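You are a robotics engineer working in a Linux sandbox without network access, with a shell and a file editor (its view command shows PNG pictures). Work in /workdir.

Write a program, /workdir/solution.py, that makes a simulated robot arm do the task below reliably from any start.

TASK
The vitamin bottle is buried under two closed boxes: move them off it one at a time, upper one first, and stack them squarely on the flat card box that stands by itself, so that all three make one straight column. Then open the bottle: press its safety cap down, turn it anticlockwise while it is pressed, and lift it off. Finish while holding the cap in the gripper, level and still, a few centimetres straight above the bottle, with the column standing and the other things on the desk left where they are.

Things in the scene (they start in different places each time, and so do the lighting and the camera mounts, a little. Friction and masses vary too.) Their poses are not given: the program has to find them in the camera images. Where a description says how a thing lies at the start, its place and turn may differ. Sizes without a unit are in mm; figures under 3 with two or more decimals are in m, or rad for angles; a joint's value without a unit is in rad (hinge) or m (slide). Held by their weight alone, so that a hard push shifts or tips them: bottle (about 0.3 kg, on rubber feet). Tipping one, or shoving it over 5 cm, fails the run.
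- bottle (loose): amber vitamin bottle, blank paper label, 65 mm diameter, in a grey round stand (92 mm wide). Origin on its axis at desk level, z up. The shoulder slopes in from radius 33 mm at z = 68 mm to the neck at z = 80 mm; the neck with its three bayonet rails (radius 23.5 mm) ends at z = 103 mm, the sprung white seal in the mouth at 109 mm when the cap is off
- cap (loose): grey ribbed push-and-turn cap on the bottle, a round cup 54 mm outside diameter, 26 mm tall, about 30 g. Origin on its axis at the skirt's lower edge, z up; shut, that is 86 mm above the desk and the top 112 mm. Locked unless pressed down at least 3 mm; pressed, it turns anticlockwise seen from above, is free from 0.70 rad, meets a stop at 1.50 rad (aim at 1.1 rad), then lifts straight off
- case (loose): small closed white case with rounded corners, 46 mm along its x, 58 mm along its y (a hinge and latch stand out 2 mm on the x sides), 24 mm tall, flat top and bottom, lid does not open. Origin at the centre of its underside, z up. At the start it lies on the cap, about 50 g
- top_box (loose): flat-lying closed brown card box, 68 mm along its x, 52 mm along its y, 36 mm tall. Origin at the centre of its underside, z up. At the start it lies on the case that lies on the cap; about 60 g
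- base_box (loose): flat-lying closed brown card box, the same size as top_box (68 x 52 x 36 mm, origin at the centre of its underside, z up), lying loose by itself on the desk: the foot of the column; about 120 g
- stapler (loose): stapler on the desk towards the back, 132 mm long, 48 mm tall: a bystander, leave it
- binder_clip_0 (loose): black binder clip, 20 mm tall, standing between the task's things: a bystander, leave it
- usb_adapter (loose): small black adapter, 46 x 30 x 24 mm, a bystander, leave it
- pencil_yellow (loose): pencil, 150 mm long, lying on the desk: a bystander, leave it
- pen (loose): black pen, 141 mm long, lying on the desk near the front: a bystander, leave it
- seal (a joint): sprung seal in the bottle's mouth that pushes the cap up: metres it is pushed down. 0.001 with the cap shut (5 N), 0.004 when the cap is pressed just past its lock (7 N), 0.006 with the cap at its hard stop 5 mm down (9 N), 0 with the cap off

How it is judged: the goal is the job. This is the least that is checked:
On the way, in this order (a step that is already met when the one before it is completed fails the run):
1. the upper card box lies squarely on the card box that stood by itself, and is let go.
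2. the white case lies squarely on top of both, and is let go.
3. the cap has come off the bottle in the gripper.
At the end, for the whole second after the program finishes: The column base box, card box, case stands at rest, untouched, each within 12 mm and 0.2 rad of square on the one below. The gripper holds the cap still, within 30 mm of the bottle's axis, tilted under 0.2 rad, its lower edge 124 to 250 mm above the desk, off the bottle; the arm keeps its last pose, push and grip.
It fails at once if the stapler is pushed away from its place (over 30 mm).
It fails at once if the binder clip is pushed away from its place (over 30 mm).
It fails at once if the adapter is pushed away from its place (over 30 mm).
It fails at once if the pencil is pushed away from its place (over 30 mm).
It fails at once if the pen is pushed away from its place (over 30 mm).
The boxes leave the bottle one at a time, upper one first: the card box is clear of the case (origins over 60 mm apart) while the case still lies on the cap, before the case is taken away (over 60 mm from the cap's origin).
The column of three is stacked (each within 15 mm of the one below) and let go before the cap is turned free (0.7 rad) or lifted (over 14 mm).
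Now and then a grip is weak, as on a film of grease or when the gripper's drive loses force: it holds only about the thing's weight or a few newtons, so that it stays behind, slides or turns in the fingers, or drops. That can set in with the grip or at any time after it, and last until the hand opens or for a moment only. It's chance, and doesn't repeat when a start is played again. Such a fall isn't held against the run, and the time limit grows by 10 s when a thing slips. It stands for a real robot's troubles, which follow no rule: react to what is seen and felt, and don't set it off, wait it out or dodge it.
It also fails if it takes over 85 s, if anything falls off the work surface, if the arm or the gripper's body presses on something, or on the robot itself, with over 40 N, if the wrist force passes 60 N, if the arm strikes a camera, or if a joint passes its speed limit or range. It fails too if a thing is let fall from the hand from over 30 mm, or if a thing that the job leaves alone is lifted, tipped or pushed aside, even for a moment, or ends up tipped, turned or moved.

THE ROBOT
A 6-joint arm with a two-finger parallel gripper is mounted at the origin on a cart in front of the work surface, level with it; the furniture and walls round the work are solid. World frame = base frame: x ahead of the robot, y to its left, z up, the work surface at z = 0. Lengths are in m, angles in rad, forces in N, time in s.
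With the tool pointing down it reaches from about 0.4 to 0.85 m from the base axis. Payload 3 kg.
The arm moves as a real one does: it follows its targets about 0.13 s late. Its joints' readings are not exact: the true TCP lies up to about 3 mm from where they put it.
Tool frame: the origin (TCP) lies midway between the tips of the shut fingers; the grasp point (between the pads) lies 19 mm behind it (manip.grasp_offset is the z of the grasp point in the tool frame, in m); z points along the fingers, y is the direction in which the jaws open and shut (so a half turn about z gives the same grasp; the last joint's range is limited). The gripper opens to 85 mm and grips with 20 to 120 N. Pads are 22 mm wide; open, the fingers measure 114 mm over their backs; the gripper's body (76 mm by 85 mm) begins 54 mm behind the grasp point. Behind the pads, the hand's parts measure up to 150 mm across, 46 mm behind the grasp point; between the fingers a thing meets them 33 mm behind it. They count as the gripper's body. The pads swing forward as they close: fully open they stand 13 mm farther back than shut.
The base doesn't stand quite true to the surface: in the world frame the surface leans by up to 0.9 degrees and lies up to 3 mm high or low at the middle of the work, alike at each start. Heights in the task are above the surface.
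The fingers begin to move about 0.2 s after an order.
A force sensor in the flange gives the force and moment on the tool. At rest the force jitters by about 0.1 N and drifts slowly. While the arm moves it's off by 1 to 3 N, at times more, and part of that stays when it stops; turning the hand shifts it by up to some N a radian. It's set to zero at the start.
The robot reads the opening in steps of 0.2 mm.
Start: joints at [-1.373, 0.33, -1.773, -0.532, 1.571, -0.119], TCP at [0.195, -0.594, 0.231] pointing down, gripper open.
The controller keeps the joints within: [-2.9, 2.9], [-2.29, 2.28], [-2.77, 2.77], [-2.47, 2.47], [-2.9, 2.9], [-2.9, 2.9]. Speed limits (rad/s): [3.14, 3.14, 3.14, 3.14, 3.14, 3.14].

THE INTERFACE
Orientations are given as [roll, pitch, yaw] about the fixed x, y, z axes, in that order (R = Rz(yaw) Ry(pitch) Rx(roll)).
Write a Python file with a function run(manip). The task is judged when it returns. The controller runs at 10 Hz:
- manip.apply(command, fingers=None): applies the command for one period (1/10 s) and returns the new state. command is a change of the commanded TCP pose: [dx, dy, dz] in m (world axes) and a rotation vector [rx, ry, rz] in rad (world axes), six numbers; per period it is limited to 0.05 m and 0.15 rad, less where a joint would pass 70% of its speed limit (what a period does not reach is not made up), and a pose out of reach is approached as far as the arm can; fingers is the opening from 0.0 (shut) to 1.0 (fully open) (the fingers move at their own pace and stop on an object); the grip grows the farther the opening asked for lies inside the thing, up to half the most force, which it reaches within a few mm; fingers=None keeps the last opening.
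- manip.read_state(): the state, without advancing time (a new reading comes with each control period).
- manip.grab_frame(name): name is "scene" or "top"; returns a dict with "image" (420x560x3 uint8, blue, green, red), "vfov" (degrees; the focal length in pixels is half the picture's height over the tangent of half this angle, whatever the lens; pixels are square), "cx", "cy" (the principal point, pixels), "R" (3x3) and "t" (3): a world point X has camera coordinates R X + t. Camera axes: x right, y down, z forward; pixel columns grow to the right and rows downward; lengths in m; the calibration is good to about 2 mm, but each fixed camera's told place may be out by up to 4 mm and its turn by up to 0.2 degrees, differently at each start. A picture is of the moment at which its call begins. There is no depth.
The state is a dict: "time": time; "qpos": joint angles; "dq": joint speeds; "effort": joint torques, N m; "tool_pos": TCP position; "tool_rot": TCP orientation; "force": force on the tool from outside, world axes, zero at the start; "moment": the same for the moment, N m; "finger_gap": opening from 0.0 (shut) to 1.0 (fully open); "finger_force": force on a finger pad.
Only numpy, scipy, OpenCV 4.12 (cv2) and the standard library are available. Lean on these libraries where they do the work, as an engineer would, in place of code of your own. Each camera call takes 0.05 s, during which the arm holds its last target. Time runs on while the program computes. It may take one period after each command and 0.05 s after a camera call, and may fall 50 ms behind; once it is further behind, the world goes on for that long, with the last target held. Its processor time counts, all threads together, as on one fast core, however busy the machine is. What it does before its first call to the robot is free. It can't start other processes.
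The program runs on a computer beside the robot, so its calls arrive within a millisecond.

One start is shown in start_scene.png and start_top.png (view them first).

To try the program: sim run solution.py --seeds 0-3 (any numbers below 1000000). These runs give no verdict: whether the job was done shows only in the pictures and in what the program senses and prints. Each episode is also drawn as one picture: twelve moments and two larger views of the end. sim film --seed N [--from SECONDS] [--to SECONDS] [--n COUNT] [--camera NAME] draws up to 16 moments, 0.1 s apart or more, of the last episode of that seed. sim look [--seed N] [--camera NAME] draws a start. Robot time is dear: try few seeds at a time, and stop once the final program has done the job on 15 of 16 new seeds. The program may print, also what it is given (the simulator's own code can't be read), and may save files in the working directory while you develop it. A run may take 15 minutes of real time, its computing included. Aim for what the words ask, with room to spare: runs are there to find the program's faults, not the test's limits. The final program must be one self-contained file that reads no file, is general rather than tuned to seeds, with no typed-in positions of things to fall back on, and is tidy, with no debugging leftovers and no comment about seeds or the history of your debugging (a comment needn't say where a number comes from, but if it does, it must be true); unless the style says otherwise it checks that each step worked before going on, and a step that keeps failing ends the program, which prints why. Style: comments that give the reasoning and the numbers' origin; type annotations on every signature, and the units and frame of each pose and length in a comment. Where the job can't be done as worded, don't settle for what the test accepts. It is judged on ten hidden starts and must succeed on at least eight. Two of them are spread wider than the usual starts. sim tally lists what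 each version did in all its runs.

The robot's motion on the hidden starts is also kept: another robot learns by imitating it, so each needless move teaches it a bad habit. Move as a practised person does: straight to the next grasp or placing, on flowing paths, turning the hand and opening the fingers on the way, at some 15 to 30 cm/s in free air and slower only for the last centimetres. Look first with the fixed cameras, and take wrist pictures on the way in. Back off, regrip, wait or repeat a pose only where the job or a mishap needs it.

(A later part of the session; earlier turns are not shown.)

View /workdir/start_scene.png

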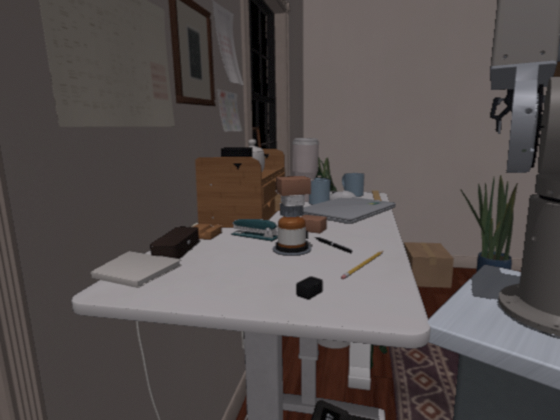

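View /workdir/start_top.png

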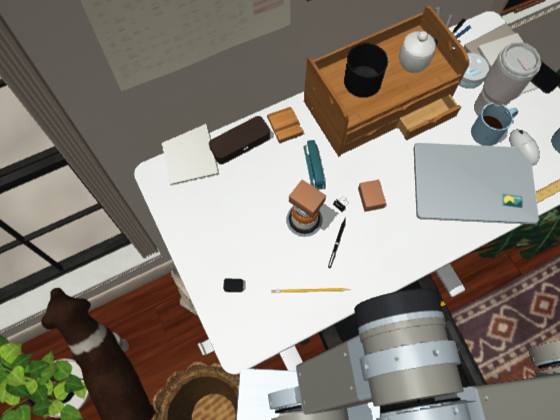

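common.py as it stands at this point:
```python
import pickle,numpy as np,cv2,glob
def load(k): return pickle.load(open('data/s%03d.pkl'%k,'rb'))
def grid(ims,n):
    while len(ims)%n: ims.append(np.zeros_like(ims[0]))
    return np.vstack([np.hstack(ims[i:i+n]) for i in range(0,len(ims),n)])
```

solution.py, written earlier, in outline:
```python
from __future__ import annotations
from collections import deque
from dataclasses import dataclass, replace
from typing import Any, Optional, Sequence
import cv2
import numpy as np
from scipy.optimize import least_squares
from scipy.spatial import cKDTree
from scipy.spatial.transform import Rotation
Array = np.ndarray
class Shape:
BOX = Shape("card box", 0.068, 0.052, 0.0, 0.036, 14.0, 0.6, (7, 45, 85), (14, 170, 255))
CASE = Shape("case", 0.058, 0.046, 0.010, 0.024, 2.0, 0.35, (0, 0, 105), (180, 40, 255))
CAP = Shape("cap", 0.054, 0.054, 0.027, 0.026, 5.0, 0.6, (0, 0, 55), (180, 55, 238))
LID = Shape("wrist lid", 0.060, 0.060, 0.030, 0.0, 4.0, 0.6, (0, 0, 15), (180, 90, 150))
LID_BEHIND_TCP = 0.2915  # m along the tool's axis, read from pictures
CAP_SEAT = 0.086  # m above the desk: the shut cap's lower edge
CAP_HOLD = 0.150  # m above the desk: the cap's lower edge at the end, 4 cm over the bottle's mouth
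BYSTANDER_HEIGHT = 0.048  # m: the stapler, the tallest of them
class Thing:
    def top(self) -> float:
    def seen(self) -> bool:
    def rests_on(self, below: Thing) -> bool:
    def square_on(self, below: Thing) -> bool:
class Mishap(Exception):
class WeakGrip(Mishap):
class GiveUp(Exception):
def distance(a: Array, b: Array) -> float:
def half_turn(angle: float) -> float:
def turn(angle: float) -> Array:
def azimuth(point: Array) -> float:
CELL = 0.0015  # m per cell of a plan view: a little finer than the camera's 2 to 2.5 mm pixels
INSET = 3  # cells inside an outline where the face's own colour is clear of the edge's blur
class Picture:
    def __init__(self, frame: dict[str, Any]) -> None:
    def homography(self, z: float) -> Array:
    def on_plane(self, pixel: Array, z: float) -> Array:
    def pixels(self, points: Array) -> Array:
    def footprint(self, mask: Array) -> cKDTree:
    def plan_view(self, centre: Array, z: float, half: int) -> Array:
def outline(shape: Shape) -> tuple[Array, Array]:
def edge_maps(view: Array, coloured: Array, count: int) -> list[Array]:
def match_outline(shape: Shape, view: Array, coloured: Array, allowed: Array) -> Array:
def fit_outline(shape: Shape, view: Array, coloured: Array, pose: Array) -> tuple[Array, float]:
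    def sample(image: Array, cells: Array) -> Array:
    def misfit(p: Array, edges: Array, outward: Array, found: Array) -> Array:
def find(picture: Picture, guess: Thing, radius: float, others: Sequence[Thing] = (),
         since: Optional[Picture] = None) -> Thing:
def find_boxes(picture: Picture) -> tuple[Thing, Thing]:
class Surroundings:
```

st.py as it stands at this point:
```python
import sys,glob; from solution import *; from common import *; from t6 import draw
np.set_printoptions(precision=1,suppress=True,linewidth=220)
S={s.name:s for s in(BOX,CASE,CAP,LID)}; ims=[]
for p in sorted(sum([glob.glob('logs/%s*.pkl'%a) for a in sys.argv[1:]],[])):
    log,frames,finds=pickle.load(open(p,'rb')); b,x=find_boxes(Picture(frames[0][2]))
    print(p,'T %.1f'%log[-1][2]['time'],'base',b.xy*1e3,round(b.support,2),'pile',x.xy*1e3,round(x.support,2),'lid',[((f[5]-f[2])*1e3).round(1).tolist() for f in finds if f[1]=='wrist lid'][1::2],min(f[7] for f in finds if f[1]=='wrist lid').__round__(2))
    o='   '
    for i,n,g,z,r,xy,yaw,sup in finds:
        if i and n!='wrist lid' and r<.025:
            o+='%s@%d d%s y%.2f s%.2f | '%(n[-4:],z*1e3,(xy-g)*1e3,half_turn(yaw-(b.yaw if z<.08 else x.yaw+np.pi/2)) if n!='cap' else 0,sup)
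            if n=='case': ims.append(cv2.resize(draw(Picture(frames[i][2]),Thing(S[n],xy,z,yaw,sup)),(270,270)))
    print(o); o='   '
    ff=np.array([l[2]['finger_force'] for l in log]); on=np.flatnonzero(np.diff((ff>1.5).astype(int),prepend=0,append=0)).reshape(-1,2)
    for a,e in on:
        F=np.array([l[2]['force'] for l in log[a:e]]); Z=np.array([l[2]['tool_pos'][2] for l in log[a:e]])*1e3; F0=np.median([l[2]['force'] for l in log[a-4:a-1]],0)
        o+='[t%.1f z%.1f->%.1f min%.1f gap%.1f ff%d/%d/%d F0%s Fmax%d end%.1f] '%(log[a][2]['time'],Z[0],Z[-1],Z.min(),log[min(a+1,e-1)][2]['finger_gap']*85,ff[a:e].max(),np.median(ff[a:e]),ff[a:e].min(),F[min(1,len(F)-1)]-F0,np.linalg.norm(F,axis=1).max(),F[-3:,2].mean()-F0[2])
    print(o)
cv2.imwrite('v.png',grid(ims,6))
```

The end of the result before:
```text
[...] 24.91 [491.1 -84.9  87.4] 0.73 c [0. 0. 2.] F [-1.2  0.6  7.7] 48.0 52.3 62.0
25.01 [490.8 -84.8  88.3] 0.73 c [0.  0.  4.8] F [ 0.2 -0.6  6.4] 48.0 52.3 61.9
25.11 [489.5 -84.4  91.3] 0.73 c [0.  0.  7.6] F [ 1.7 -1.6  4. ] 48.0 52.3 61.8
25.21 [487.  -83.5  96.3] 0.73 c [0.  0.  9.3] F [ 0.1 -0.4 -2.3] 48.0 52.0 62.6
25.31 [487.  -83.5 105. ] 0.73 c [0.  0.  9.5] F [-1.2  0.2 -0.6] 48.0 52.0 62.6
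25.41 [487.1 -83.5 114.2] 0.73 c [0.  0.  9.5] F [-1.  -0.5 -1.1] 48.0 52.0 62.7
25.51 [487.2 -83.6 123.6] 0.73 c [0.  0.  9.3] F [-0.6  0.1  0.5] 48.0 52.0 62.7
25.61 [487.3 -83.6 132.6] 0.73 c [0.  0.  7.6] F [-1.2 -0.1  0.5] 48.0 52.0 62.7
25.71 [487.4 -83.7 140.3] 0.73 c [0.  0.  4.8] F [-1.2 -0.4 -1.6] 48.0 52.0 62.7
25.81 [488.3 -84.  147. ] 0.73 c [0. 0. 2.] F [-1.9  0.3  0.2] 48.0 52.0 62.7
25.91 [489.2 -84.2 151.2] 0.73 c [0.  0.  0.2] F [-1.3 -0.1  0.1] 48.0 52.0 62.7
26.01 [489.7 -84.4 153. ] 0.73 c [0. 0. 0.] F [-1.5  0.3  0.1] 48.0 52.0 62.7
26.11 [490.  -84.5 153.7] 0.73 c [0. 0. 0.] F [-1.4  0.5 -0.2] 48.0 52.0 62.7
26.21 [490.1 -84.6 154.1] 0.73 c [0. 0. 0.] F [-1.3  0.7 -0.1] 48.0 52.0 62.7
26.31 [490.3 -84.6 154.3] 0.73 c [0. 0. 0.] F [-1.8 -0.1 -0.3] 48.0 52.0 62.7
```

```bash
cd /workdir; cat > ends.py <<'E'
import sys; from solution import *; from common import *
ims=[]
for p in sorted(sum([glob.glob('logs/%s*.pkl'%a) for a in sys.argv[1:]],[])):
    log,frames,finds=pickle.load(open(p,'rb')); P=Picture(frames[-1][2]); b,x=find_boxes(Picture(frames[0][2])); row=[]
    for c,h in((np.r_[x.xy,.11],.11),(np.r_[b.xy,.05],.07)):
        u,v=P.pixels(np.array([c,c+[0,0,h]])); r=int(abs(u[1]-v[1])); u=u.astype(int)
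        row.append(cv2.resize(P.image[max(u[1]-r,0):u[1]+r,max(u[0]-r*2//3,0):u[0]+r*2//3],(200,300),interpolation=cv2.INTER_CUBIC))
    a=cv2.convertScaleAbs(np.hstack(row),alpha=1.3); cv2.putText(a,p[5:-4],(3,14),0,.5,(0,255,0)); ims.append(a)
cv2.imwrite('v2.png',grid(ims,4))
E
python3 st.py f | cut -c1-520; python3 ends.py f e
```

View /workdir/v2.png

```bash
cd /workdir; cat solution.py | sed -n '/^class Surroundings/,$p'
```

```text
logs/f1_33422.pkl T 26.3 base [533.7 128.6] 1.0 pile [493.  -81.3] 1.0 lid [[3.1, 2.2], [3.0, 2.3], [3.2, 2.6]] 0.79
    box@0 d[0.2 1.5] y-0.00 s1.00 | cap@86 d[-7.4  1.5] y0.00 s0.03 |  box@36 d[-0.3  2.3] y-0.00 s0.93 | cap@86 d[ 0.3 -0.9] y0.00 s0.96 | case@72 d[2.9 0.5] y0.02 s0.66 | 
   [t3.5 z141.0->162.2 min140.9 gap51.1 ff66/19/18 F0[-1.5  0.2  3.6] Fmax3 end-0.0] [t11.8 z9.4->44.5 min9.3 gap66.7 ff67/15/15 F0[-0.9  0.5  5.4] Fmax9 end9.2] [t17.6 z116.9->75.5 min75.5 gap56.5 ff69/21/19 F0[0.2 1.6 4.1] Fmax15 end14.3] [t22.6 z91.3->154.3 min87.4 gap52.3 ff62/61/61 F0[ 0.9 -0.8  6.1] Fmax9 end0.5] 
logs/f2_43237.pkl T 28.7 base [549.8 118.2] 0.96 pile [556.6 -78.6] 0.95 lid [[-1.6, -2.7], [-1.7, -2.8], [-1.6, -2.8]] 0.68
   case@111 d[-1.2  0.1] y-0.09 s0.71 |  box@36 d[ 1.  -0.3] y0.02 s0.96 | cap@86 d[-2.9 -1.4] y0.00 s0.93 | case@72 d[1.1 0.8] y-0.01 s0.86 |  box@0 d[6.4 0.5] y1.54 s0.02 | cap@86 d[2.5 4.9] y0.00 s0.75 | 
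   [t3.6 z141.0->39.8 min39.8 gap51.1 ff66/17/17 F0[-1.9 -0.3  3.8] Fmax14 end10.8] [t9.7 z117.0->75.6 min75.6 gap56.5 ff68/23/17 F0[-0.6  1.2  4.3] Fmax20 end16.0] [t14.6 z91.0->152.5 min87.1 gap52.3 ff62/61/61 F0[-3.   1.9  6.9] Fmax15 end-0.1] [t24.2 z123.1->122.3 min122.3 gap25.0 ff2/1/1 F0[-0.8 -1.8  4.4] Fmax5 end4.4] [t24.8 z116.8->115.4 min114.4 gap25.0 ff2/2/1 F0[-1.4  0.4  4.9] Fmax7 end6.2] [t27.1 z94.0->154.4 min94.0 gap52.0 ff62/62/27 F0[-2.7 -1.2  3.4] Fmax5 end-0.8]
```

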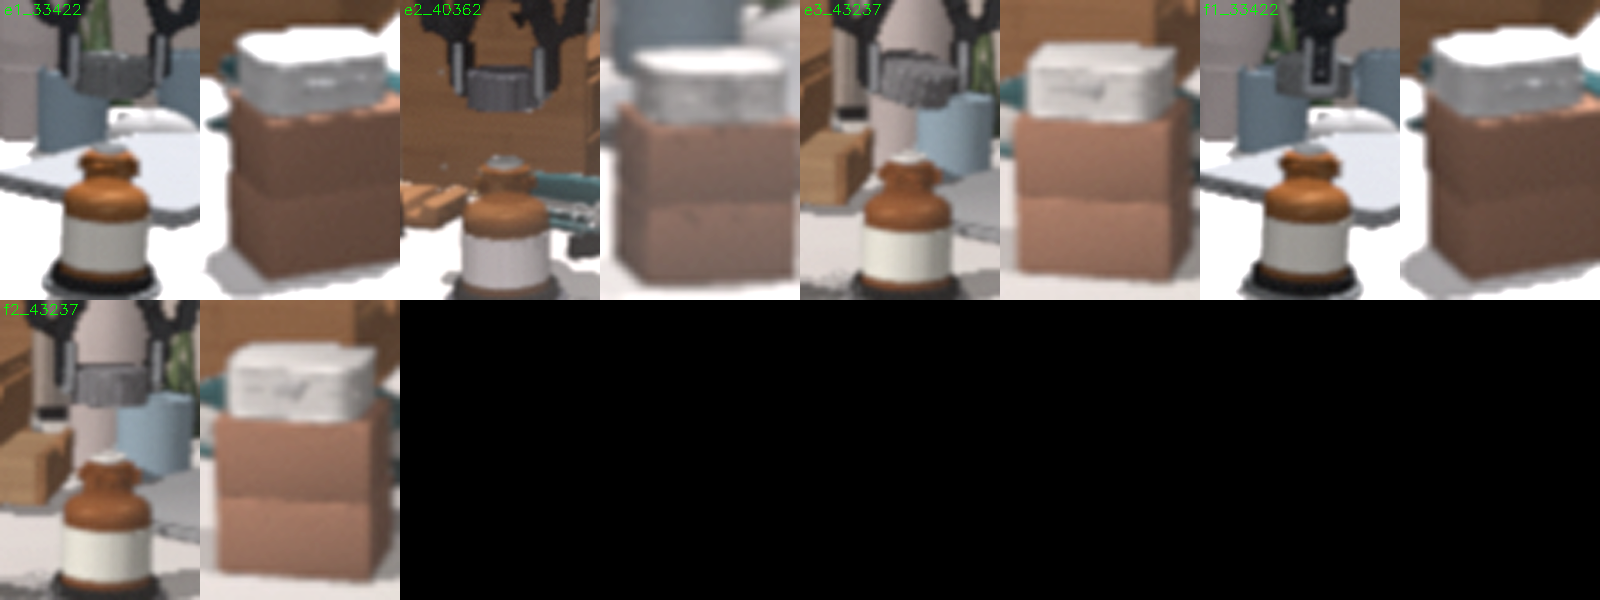

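```text
class Surroundings:
    """What else stands on the desk: low clutter, and the wooden organiser, which the hand can hit."""
    ORGANISER_HEIGHT = 0.20  # m, read from a picture

    def __init__(self, picture: Picture, boxes: Sequence[Thing]) -> None:
        hsv = cv2.cvtColor(picture.image, cv2.COLOR_BGR2HSV)
        wood = cv2.inRange(hsv, (7, 55, 15), (20, 255, 255))
        covered = np.zeros_like(wood)  # by the boxes and the bottle, which are brown too
        for box in boxes:
            rim = box.xy + 1.2 * CELL * outline(BOX)[0] @ turn(box.yaw).T
            prism = np.vstack([np.c_[rim, np.full(len(rim), z)] for z in (0.0, box.top)])
            cv2.fillConvexPoly(covered, cv2.convexHull(picture.pixels(prism)).astype(np.int32), 255)
        wood = cv2.morphologyEx(wood & ~covered, cv2.MORPH_OPEN, np.ones((5, 5), np.uint8))
        _, labels, stats, centres = cv2.connectedComponentsWithStats(wood)
        # The floor is as large and as brown, but lies on the robot's side of the work.
        reach = np.mean([box.xy[0] for box in boxes])
        beyond = [k for k in range(1, len(stats)) if picture.on_plane(centres[k], 0.0)[0] > reach]
        body = (labels == max(beyond, key=lambda k: stats[k, cv2.CC_STAT_AREA], default=-1)).astype(np.uint8)
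        body |= covered & cv2.dilate(body, np.ones((15, 15), np.uint8))  # the pile may hide its corner
        self.organiser = picture.footprint(body)
        # Clutter is what is darker or more colourful than the desk in shade, and thicker than a pen.
        solid = ~cv2.inRange(hsv, (0, 0, 95), (180, 70, 255)) & ~covered
        self.clutter = picture.footprint(cv2.morphologyEx(solid, cv2.MORPH_OPEN, np.ones((6, 6), np.uint8)))

    def room(self, poses: Array) -> Array:
        """Level gap (m) between the organiser and the open hand, at one hand pose or at each of several."""
        jaws = np.stack([-np.sin(poses[..., 3]), np.cos(poses[..., 3])], axis=-1)
        # From above the hand is its body and a linkage on each side, 150 mm over all: (offset, radius), m.
        discs = (0.0, 0.043), (-0.03, 0.025), (0.03, 0.025), (-0.055, 0.022), (0.055, 0.022)
        return np.min([self.organiser.query(poses[..., :2] + at * jaws)[0] - size for at, size in discs], axis=0)


def arm_cylinders(pose: Array) -> list[Array]:
    """World points (m) round the ends of the cylinders that enclose the arm at a hand pose.

    The link lengths are fitted to the joint readings, the thicknesses read from top pictures.
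    """
    upper, fore, wrist_link, offset = 0.36, 0.315, 0.23, 0.074  # m; the hand runs `offset` left of the arm
    radius = np.hypot(pose[0], pose[1])
    # In the arm's own frame: x along it, y to its left, z up.
    left, up = np.array([0.0, 1.0, 0.0]), np.array([0.0, 0.0, 1.0])
    tcp = np.array([np.sqrt(radius ** 2 - offset ** 2), offset, pose[2]])
    shoulder, wrist = 0.28 * up, tcp + [-wrist_link, -offset, 0.23]
    span = np.linalg.norm(wrist - shoulder)
    lift = (np.arctan2(wrist[2] - shoulder[2], wrist[0])
            + np.arccos(np.clip((upper ** 2 + span ** 2 - fore ** 2) / (2 * upper * span), -1, 1)))
    elbow = shoulder + upper * np.array([np.cos(lift), 0.0, np.sin(lift)])
    parts = [(elbow + 0.15 * left, elbow - 0.02 * left, 0.066), (elbow, wrist, 0.042),
             (wrist + 0.09 * left, wrist - 0.085 * left, 0.046), (wrist + offset * left, tcp + 0.23 * up, 0.036),
             (tcp + LID_BEHIND_TCP * up, tcp + 0.1 * up, 0.040), (tcp + 0.1 * up, tcp, 0.075)]
    to_world = np.eye(3)
    to_world[:2, :2] = turn(azimuth(pose) - np.arcsin(offset / radius))
    angles = np.arange(12) * np.pi / 6
    circle = np.c_[np.cos(angles), np.sin(angles)]
    cylinders = []
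    for one_end, other_end, thickness in parts:
        ring = thickness * circle @ np.linalg.svd((other_end - one_end)[None])[2][1:]
        cylinders.append(np.r_[one_end + ring, other_end + ring] @ to_world.T)
    return cylinders


def view_margin(picture: Picture, pose: Array, thing: Thing) -> float:
    """Pixels between a thing's top face and the arm at a hand pose; negative if the arm hides some of it."""
    size = (thing.shape.length + thing.shape.width) / 4  # m, its mean radius
    centre, rim = picture.pixels(np.r_[thing.xy, thing.top] + np.array([[0, 0, 0], [0, size, 0]]))
    inside = max(cv2.pointPolygonTest(cv2.convexHull(picture.pixels(cylinder)), centre.tolist(), True)
                 for cylinder in arm_cylinders(pose))
    return -inside - float(np.linalg.norm(rim - centre))


# ----------------------------------------------------------------------------------------------- moving

PERIOD = 0.1  # s
FULL_OPENING = 0.085  # m
TRAVEL_SPEED, CLIMB_SPEED = 0.28, 0.20  # m/s
TURN_SPEED = 1.3  # rad/s, under the controller's 1.5
ELBOW_ROOM = 0.11  # m between axes: half the hand's 150 mm width plus the bottle's radius
PASS_OVER = 0.015  # m of air under the fingers or their load when they pass over something
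NEAREST_REACH = 0.41  # m from the base axis
WRIST_RANGE = 2.6  # rad of hand yaw either side of its bearing: the last joint's 2.9, less the arm's offset
SOUND_GRIP = 20.0  # N on a pad; a firm grip gives about 60, a weak drive a few
SQUEEZE = 0.006  # m inside a thing's width: far enough for a firm grip
# N on a pad: ample for 60 g, yet a load that has slid in the fingers and lands early gives way before
# the wrist is overloaded.
LIGHT_GRIP = 16.0
TOUCH = 4.0  # N: over the force reading's error at a creep
BUMP = 12.0  # N: well over the force reading's error while the arm moves


def stroke(seconds: float) -> Array:
    """Progress 0..1, period by period, of a smooth move that would take `seconds` at its top speed."""
    ramp = min(0.5, np.sqrt(0.4 * seconds))  # s to speed up and to slow down; less on a short move
    count = max(int(np.ceil(max(seconds + ramp, 2 * ramp) / PERIOD)), 1)
    times = (np.arange(count) + 0.5) * PERIOD
    speed = np.sin(np.pi / 2 * np.minimum(np.minimum(times, times[::-1]) / max(ramp, PERIOD), 1.0)) ** 2
    return np.cumsum(speed) / speed.sum()


def plan(start: Array, goal: Array, things: Sequence[Thing], around: Surroundings,
         hang: float) -> tuple[Array, int]:
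    """Hand poses, one a period, of one flowing move; and the index at which it arrives over the goal.

    It is a rise, a level stroke and a descent, overlapped as much as still clears the things, the
    bystanders and the organiser.  `hang` (m) is how far a load reaches below the TCP.
    """
    floor = BYSTANDER_HEIGHT + PASS_OVER + hang
    way = goal - start
    across = stroke(max(distance(start, goal) / TRAVEL_SPEED, abs(way[3]) / TURN_SPEED))
    level = start + np.r_[0.0, across][:, None] * way
    radius = np.hypot(level[:, 0], level[:, 1])
    # The straight line may cut too near the base; then it bows outwards by just as much.
    bow = max(0.0, min(NEAREST_REACH, radius[0], radius[-1]) - radius.min())
    level[:, :2] *= (1 + bow * np.sin(np.pi * np.r_[0.0, across]) / radius)[:, None]

    lowest = np.full(len(level), floor)
    for thing in things:
        near = np.linalg.norm(level[:, :2] - thing.xy, axis=1) < ELBOW_ROOM
        lowest[near] = np.maximum(lowest[near], thing.top + PASS_OVER + hang)
    # The hand goes over the organiser where it would all but touch it, and come closer than at either end.
    room = around.room(level)
    lowest[room < min(0.008, room[0] - 0.002, room[-1] - 0.002)] = around.ORGANISER_HEIGHT
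    for end in (start, goal):  # in line with either end, the way down is free
        lowest[(np.linalg.norm(level[:, :2] - end[:2], axis=1) < 0.003) & (abs(level[:, 3] - end[3]) < 0.04)] = -1
    summit = max(start[2], goal[2], lowest.max() + 0.005)
    rise, fall = (np.r_[0.0, stroke((summit - end[2]) / CLIMB_SPEED)] for end in (start, goal))

    def compose(set_off: int, come_down: int) -> Optional[Array]:
        ticks = np.arange(1, max(len(rise), set_off + len(level), come_down + len(fall)))
        path = level.take(ticks - set_off, axis=0, mode="clip")
        path[:, 2] = (start[2] + (summit - start[2]) * rise.take(ticks, mode="clip")
                      - (summit - goal[2]) * fall.take(ticks - come_down, mode="clip"))
        return path if np.all(path[:, 2] >= lowest.take(ticks - set_off, mode="clip")) else None

    last = len(rise) + len(level)
    set_off = next(k for k in range(len(rise) + 1) if compose(k, last) is not None)
    first = max(set_off + len(level) - len(fall), 0)
    path = next(p for k in range(first, last + 1) if (p := compose(set_off, k)) is not None)
    return path, min(set_off + len(across), len(path)) - 1


class Arm:
    """The robot, commanded by absolute hand poses."""

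    def __init__(self, manip: Any) -> None:
        self.manip = manip
        self.state = manip.read_state()
        self.pose = np.r_[self.state["tool_pos"], self.state["tool_rot"][2]]  # as last commanded
        self.opening = FULL_OPENING  # m, as last commanded
        self.recent_forces: deque[Array] = deque(maxlen=5)  # N, world axes
        self.rest_force = np.zeros(3)  # N, world axes: the reading when the hand last touched nothing

    @property
    def gap(self) -> float:
        """The measured opening, m."""
        return self.state["finger_gap"] * FULL_OPENING

    @property
    def push(self) -> float:
        """How hard the hand presses down, N."""
        return self.state["force"][2] - self.rest_force[2]

    def step(self, pose: Array) -> None:
        """Command a hand pose and the current opening for one period."""
        dx, dy, dz, dyaw = pose - self.pose
        self.state = self.manip.apply([dx, dy, dz, 0.0, 0.0, dyaw], self.opening / FULL_OPENING)
        self.pose = pose.copy()
        self.recent_forces.append(self.state["force"])

    def nudge(self, dz: float = 0.0) -> None:
        """Command a change of height (m), or none, for one period."""
        self.step(self.pose + [0.0, 0.0, dz, 0.0])

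    def climb(self, z: float, speed: float = CLIMB_SPEED) -> None:
        """Move straight up or down to TCP height z (m), at `speed` (m/s) at most."""
        way = z - self.pose[2]
        for share in np.diff(stroke(abs(way) / speed), prepend=0.0):
            self.nudge(way * share)

    def nearest_yaw(self, yaw: float, xy: Array) -> float:
        """Of the hand yaws (rad) a half turn apart, the nearest that the wrist can take at world xy (m)."""
        yaw = self.pose[3] + half_turn(yaw - self.pose[3])
        twist = yaw - azimuth(xy)
        return yaw - np.pi * np.sign(twist) if abs(twist) > WRIST_RANGE else yaw

    def close(self, shape: Shape) -> None:
        """Close firmly on a thing, and check that the grip is sound and lies along one of its sides."""
        self.rest_force = np.median(self.recent_forces, axis=0)
        self.opening = shape.width - SQUEEZE
        for period in range(8):  # the fingers start 0.2 s late and need 0.3 s
            before = self.gap
            self.nudge()
            if min(abs(self.gap - shape.width), abs(self.gap - shape.length)) < 0.005:
                if self.state["finger_force"] > SOUND_GRIP:
                    return
                if period > 2 and abs(self.gap - before) < 0.0005:
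                    raise WeakGrip(f"the grip on the {shape.name} is weak")
        raise Mishap(f"the fingers missed the {shape.name} or caught it askew")

    def holds(self, shape: Shape) -> bool:
        """Whether the thing still keeps the fingers apart."""
        return self.gap > shape.width - SQUEEZE + 0.0015

    def ease_grip(self) -> None:
        """Bring the grip down towards LIGHT_GRIP; the pads give about 1 mm per 60 to 100 N."""
        excess = self.state["finger_force"] - LIGHT_GRIP
        if excess > 4.0:
            self.opening = max(self.opening, self.gap - 0.0001) + excess * 1e-5

    def release(self) -> None:
        """Stop pressing and open by 8 mm a side: clear of the arm's sway, and of the neighbours."""
        held = self.gap
        if self.opening > held + 0.002 or held > FULL_OPENING - 0.002:
            return  # open already
        self.opening = min(held + 0.016, FULL_OPENING)
        stop = np.r_[self.pose[:2], max(self.pose[2], self.state["tool_pos"][2]), self.pose[3]]
        for _ in range(8):
            self.step(stop)
            if self.gap > (held + self.opening) / 2 - 0.001:
                return
        raise GiveUp("the fingers do not open")


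# ---------------------------------------------------------------------------------------------- the job

GRIP_HEIGHT = 0.003  # m of the TCP over a thing's underside; the part-open fingers end some 4 mm higher
DESK_GRIP_HEIGHT = 0.008  # m: the same on the desk, so that the fingers stay above a pen
CAP_TURN = 1.1  # rad, between free (0.7) and the stop (1.5)
# m.  The closing pads push the cap some 0.5 mm, so this ends midway between its lock (3 mm) and its hard
# stop (5 mm).  On the stop, any rocking of the bottle would jack it up against the stiff arm.
PRESS_TRAVEL = 0.0036
ON_STOP = 12.0  # N: more than the seal's 9, so the cap is on its hard stop
MOST_TRIES = 7


class Job:
    """What is known about the scene, and the steps that change it."""

    def __init__(self, manip: Any) -> None:
        self.manip = manip
        self.arm = Arm(manip)
        self.first = Picture(manip.grab_frame("top"))
        self.base, box = find_boxes(self.first)
        self.around = Surroundings(self.first, (self.base, box))
        # The case and the cap are hidden under the box, and are looked for once they are uncovered.
        self.things = {BOX: box, CASE: Thing(CASE, box.xy, box.z - CASE.height), CAP: Thing(CAP, box.xy, CAP_SEAT)}
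        self.bottle = self.things[CAP]  # the cap's seat: it stands for the bottle, open or shut
        # m in world (x, y): where the joints put the wrist lid, and by how much the camera disagreed.
        self.camera_errors: list[tuple[Array, Array]] = []
        self.cap_turned = 0.0  # rad
        self.press_travel = PRESS_TRAVEL  # m; grows if the cap stays locked
        self.cap_fell = False

    # Looking

    def look(self) -> Picture:
        """Take a top picture, and measure the camera's error on the wrist lid in it."""
        picture = Picture(self.manip.grab_frame("top"))
        state = self.arm.state
        centre = state["tool_pos"] - Rotation.from_euler("xyz", state["tool_rot"]).apply([0, 0, LID_BEHIND_TCP])
        lid = find(picture, Thing(LID, centre[:2], centre[2]), 0.012)
        if lid.seen:
            self.camera_errors.append((centre[:2], lid.xy - centre[:2]))
        return picture

    def for_arm(self, xy: Array) -> Array:
        """A world (x, y), m, as the camera tells it, corrected to where the hand must be sent."""
        if not self.camera_errors:
            return xy
        # The arm's own error changes slowly from place to place, so readings within 0.1 m count most.
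        weights = [1 / (distance(place, xy) ** 2 + 0.1 ** 2) for place, _ in self.camera_errors]
        return xy - np.average([error for _, error in self.camera_errors], axis=0, weights=weights)
< truncated lines 272-305 >
... it the least that leaves `margin` pixels clear round all the sites."""
        arm = self.arm
        radius = min(np.hypot(*arm.pose[:2]), 0.58)  # m: well short of the back of the desk
        for swing in sorted(np.arange(-30, 31) * 0.05, key=abs):
            xy = turn(azimuth(arm.pose) + swing) @ [radius, 0.0]
            goal = np.r_[xy, 0.20, arm.nearest_yaw(arm.pose[3], xy)]  # m: over the whole pile
            if min(view_margin(self.first, goal, site) for site in sites) > margin:
                break
        for pose in self.route(goal)[0]:
            arm.step(pose)

    def survey(self) -> None:
        """After a mishap, find everything afresh."""
        self.step_aside((self.base, self.bottle), 35.0)  # wide enough to show what fell beside them
        picture = self.look()
        if box := self.find_on(picture, BOX, Thing(CASE, self.bottle.xy, self.bottle.top)):
            self.note(box)  # it still covers the case and the cap
            return
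        # The boxes look alike, so the upper one is on the base box only if that is not seen in its place.
        base = find(picture, self.base, 0.020)
        if box := self.find_fallen(picture, BOX):
            self.base = base if base.seen else self.base
        elif not (base.seen and distance(base.xy, self.base.xy) < 0.004):
            box = self.find_on(picture, BOX, self.base)
        if box:
            self.note(box)

        # The case is faint, so it is looked for only on things whose own top is covered.
        cap = find(picture, self.bottle, 0.020)
        case = None if box else self.find_on(picture, CASE, self.things[BOX])
        if not box and not case:
            raise GiveUp("the card box is not to be seen lying flat")
        if not case and not cap.seen and (case := self.find_on(picture, CASE, self.bottle)):
            self.note(case)  # it still covers the cap
            return
        case = case or self.find_fallen(picture, CASE)
        cap = cap if cap.seen else self.find_fallen(picture, CAP)
        if not case or not cap:
            raise GiveUp(f"the {'cap' if case else 'case'} is not to be seen lying flat")
        self.note(case)
        self.note(cap)

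    # Handling

    def route(self, goal: Array, held: Optional[Thing] = None) -> tuple[Array, int]:
        """Plan from the present hand pose to `goal`, past all that is known to stand about."""
        things = [self.base, self.bottle, *self.things.values()]
        hang = 0.0
        if held:
            hang = self.arm.pose[2] - held.z
            # The fingers first rise to the top of their load: if it stays behind it is not dragged along.
            things = [replace(held, z=held.z - PASS_OVER - hang) if thing is held else thing for thing in things]
        return plan(self.arm.pose, goal, things, self.around, hang)

    def below(self, shape: Shape) -> Thing:
        """What the box or the case belongs on."""
        return self.base if shape is BOX else self.things[BOX]

    def choose_grip(self, thing: Thing) -> float:
        """Hand yaw less the thing's yaw (rad): 0 grips it across its width, a quarter turn lengthwise."""
        def room(grip: float) -> float:  # m round the hand where it picks up and where it sets down
            gaps = [float(self.around.room(np.r_[site.xy, 0.0, site.yaw + grip]))
                    for site in (thing, self.below(thing.shape))]
            if not thing.z:
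                # On the desk the hand's sides (70 mm out) must also miss the bottle and the column (40 mm
                # in radius), and the fingers (48 mm out, 11 mm in radius) the clutter.
                for way in (turn(thing.yaw + grip) @ [0.0, side] for side in (-1.0, 1.0)):
                    gaps += [distance(thing.xy + 0.070 * way, tall.xy) - 0.040 for tall in (self.bottle, self.base)]
                    gaps.append(self.around.clutter.query(thing.xy + 0.048 * way)[0] - 0.011)
            return min(gaps)

        usual = np.pi / 2 if thing.shape is CASE else 0.0  # the case's long sides carry hinge and latch
        grip = usual if room(usual) > 0.012 else max((0.0, np.pi / 2), key=room)
        if room(grip) < -0.015:  # m: more than the part-closed hand is narrower
            raise GiveUp(f"there is no room for the hand to move the {thing.shape.name}")
        return grip

    def grasp(self, thing: Thing, yaw: float, placed: Optional[Shape]) -> None:
        """Go and grip a thing at a hand yaw (rad), checking on the way what was `placed` last."""
        arm = self.arm
        height = thing.z + (GRIP_HEIGHT if thing.z else DESK_GRIP_HEIGHT)
        path, over = self.route(np.r_[self.for_arm(thing.xy), height, yaw])
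        check = self.best_moment(path[:-1], placed) if placed else None
        for index in range(len(path) - 1):
            # Open fully once the fingers are rising clear of what they let go, and of the organiser.
            if index >= over - 5 or (index >= 3 and self.around.room(path[index]) > 0.005):
                arm.opening = FULL_OPENING
            arm.step(path[index])
            if arm.push > BUMP:
                arm.climb(arm.pose[2] + 0.03)
                raise Mishap(f"the hand bumped into something on the way to the {thing.shape.name}")
            if index in (over - 8, over - 5, over - 2) and len(self.camera_errors) < 2:
                self.look()
                blend = np.minimum(np.arange(len(path) - index) / (over - index), 1.0)
                path[index:, :2] += blend[:, None] * (self.for_arm(thing.xy) - path[-1, :2])
            if index == check:
                self.check_stacked(placed)
        arm.close(thing.shape)  # ordered while the arm still settles, as the fingers start late

    def check_stacked(self, shape: Shape) -> None:
        """Insist on seeing the box or the case lie squarely in the column."""
        self.glance(shape)
        if not self.things[shape].seen:
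            raise Mishap(f"the {shape.name} is not to be seen on the column from here")
        if not self.things[shape].square_on(self.below(shape)):
            raise Mishap(f"the {shape.name} lies askew on the column")

    def stack(self, shape: Shape, uncovers: Shape, placed: Optional[Shape]) -> None:
        """Move the box or the case onto the column, and look at what it uncovers."""
        arm, thing = self.arm, self.things[shape]
        self.grasp(thing, arm.nearest_yaw(thing.yaw + self.choose_grip(thing), thing.xy), placed)
        grip = np.pi / 2 if arm.gap > (shape.length + shape.width) / 2 + 0.001 else 0.0  # as the fingers tell
        below = self.below(shape)
        # The desk's lean and the arm's error leave the landing height unsure by some 4 mm.
        height = below.top + arm.pose[2] - thing.z + 0.004
        goal = np.r_[self.for_arm(below.xy), height, arm.nearest_yaw(below.yaw + grip, below.xy)]
        path, over = self.route(goal, held=thing)
        creep = goal - np.arange(1, 15)[:, None] * [0.0, 0.0, 0.001, 0.0]  # 10 mm/s, to 10 mm too low
        # The pause while the fingers open is the time to look, unless the arm is then in the way.
        hidden = view_margin(self.first, creep[-1], self.things[uncovers]) <= 0
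        early = self.best_moment(path, uncovers) if hidden else None
        for index, pose in enumerate(np.r_[path, creep]):
            if arm.state["finger_force"] < 1.0:  # the load is going or gone: close up on it
                arm.opening = shape.width - SQUEEZE
            elif index % 4 == 0:  # the fingers take that long to answer
                arm.ease_grip()
            arm.step(pose)
            if not arm.holds(shape):
                raise Mishap(f"the {shape.name} slipped out of the fingers")
            if index < over - 3 and arm.push > BUMP:
                raise GiveUp(f"the hand bumped into something while it carried the {shape.name}")
            if arm.push > (TOUCH if index >= len(path) else BUMP):
                break
            if index == early:
                self.glance(uncovers)
        arm.release()
        self.things[shape] = Thing(shape, below.xy, below.top, below.yaw)
        self.glance(uncovers)
        if not self.things[uncovers].seen:  # the column stands in line with the bottle
            self.step_aside([self.things[uncovers]], 10.0)
            self.glance(uncovers)
        if not self.things[uncovers].seen:
            raise Mishap(f"the {uncovers.name} is not to be seen on the bottle")

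    def unlock_cap(self) -> None:
        """Press the gripped cap past its lock and turn it on to CAP_TURN, keeping it pressed."""
        arm = self.arm
        depth = arm.state["tool_pos"][2] - self.press_travel  # m, TCP height

        def press(turn_by: float) -> None:
            # Give way to a sideways force beyond the reading's 3 N of error: it means that the hand is off
            # the bottle's axis and rocks it.  The gains make up about a third of an error each period.
            side = (arm.state["force"] - arm.rest_force)[:2]
            give = np.clip((side - np.clip(side, -3.0, 3.0)) * 6e-5, -0.0006, 0.0006)
            dz = np.clip(0.35 * (depth - arm.state["tool_pos"][2]), -0.0009, 0.0003)
            arm.step(arm.pose + np.r_[give, dz if arm.push < ON_STOP else 0.0001, turn_by])
            if arm.state["finger_force"] < SOUND_GRIP:
                raise WeakGrip("the grip on the cap has gone weak")
            if arm.push > 30.0:  # N: half the wrist's limit
                raise WeakGrip("the bottle is wedged under the hand")

        for _ in range(20):
            press(0.0)
            if arm.state["tool_pos"][2] < depth + 0.0004 or arm.push > ON_STOP:
                break
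        angle = CAP_TURN - self.cap_turned
        for share in np.r_[np.diff(stroke(angle / TURN_SPEED), prepend=0.0), 0.0]:
            if arm.push < 5.0:  # N: the seal pushes back with 7 or more while the cap is unlocked
                raise WeakGrip("the fingers slide on the cap")
            before = arm.state["tool_rot"][2]
            press(angle * share)
            self.cap_turned += half_turn(arm.state["tool_rot"][2] - before)

    def level_cap(self) -> None:
        """Pat a cap that fell back onto the neck with the fingertips, as it may sit askew there."""
        arm = self.arm
        arm.opening = 0.025  # m: both tips then meet the cap's top
        above = np.r_[self.for_arm(self.bottle.xy), self.bottle.top + 0.022, self.cap_yaw(self.bottle)]
        for pose in self.route(above)[0]:
            arm.step(pose)
        arm.rest_force = np.median(arm.recent_forces, axis=0)
        while arm.push < 6.0 and arm.pose[2] > self.bottle.top - 0.005:  # N: just moves the seal
            arm.nudge(-0.001)
        # It may have come to rest on the rails, above its seat.
        self.things[CAP] = replace(self.bottle, z=max(arm.state["tool_pos"][2] - CAP.height, CAP_SEAT))
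        arm.climb(arm.pose[2] + 0.012)
        arm.opening = FULL_OPENING
        for _ in range(7):  # the fingers need that long to open
            arm.nudge()

    def cap_yaw(self, cap: Thing) -> float:
        """The hand yaw (rad) nearest the present one that leaves wrist and hand room for the whole turn."""
        def cost(yaw: float) -> float:
            sweep = np.array([np.r_[cap.xy, 0.0, yaw + turned] for turned in np.linspace(0, CAP_TURN, 6)])
            return abs(yaw - self.arm.pose[3]) + 1000 * max(0.012 - self.around.room(sweep).min(), 0.0)

        yaws = self.arm.pose[3] + np.arange(-30, 31) * 0.1
        twists = yaws - azimuth(cap.xy)
        return min(yaws[(twists > -WRIST_RANGE) & (twists < WRIST_RANGE - CAP_TURN)], key=cost)

    def open_bottle(self, placed: Optional[Shape]) -> None:
        """Unlock the cap, lift it off and hold it still over the bottle."""
        arm = self.arm
        if self.cap_fell and self.things[CAP].z:
            self.level_cap()
        self.cap_fell = False
        cap = self.things[CAP]
        self.grasp(cap, self.cap_yaw(cap), placed)
        hang = arm.pose[2] - cap.z
        if self.cap_turned < CAP_TURN - 0.2:
            self.unlock_cap()
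        if cap.z:
            arm.climb(CAP_HOLD + hang, 0.10)
        else:
            goal = np.r_[self.for_arm(self.bottle.xy), CAP_HOLD + hang, arm.pose[3]]
            for pose in self.route(goal, held=cap)[0]:
                arm.step(pose)
        for _ in range(4):  # the arm follows late; let it come to rest
            arm.nudge()
        self.check_cap(hang)

    def check_cap(self, hang: float) -> None:
        """Insist on a sound, square grip on the cap alone; if not, set it back, `hang` m below the TCP."""
        arm = self.arm
        if not arm.holds(CAP):
            self.cap_fell = True
            raise Mishap("the cap slipped out of the fingers")
        weight = arm.rest_force[2] - np.mean(arm.recent_forces, axis=0)[2]  # N: the cap 0.3, the bottle 3
        if weight > 2.4:
            self.cap_turned = CAP_TURN - 0.8  # it is short of 0.7 rad, so 0.8 more stays off the stop
            self.press_travel += 0.0007
            trouble = Mishap("the bottle came up with the cap")
        elif arm.state["finger_force"] < SOUND_GRIP:
            trouble = WeakGrip("the grip on the cap has gone weak")
        elif arm.gap > CAP.width - 0.0007:  # held squarely, it reads nearly 2 mm under its size
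            self.cap_fell = True
            trouble = Mishap("the cap sits askew in the fingers")
        else:
            return
        arm.climb(self.bottle.top + hang + 0.005)
        while arm.push < TOUCH and arm.pose[2] > CAP_SEAT + hang - 0.003:
            arm.nudge(-0.0015)
        raise trouble

    def finish(self) -> None:
        """Do whatever the scene still lacks, from the foot of the column up."""
        placed = None
        for shape, uncovers in ((BOX, CASE), (CASE, CAP)):
            if not self.things[shape].square_on(self.below(shape)):
                self.stack(shape, uncovers, placed)
                placed = shape
        self.open_bottle(placed)


def run(manip: Any) -> None:
    """Do the job; after a mishap grip again or look again, and carry on from there."""
    try:
        job = Job(manip)
        regripped = False
        for _ in range(MOST_TRIES):
            try:
                job.finish()
                print("Done: the column stands and the cap is held over the bottle.")
                return
            except Mishap as mishap:
                # A weak grip is first renewed on the spot; if that does not help, the pose may be wrong.
                regripped = isinstance(mishap, WeakGrip) and not regripped
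                print(f"{job.arm.state['time']:.1f} s: {mishap}; {'gripping' if regripped else 'looking'} again.")
                job.arm.release()
                if not regripped:
                    job.survey()
        raise GiveUp(f"{MOST_TRIES} tries all went wrong")
    except GiveUp as reason:
        print(f"Stopped: {reason}.")
```

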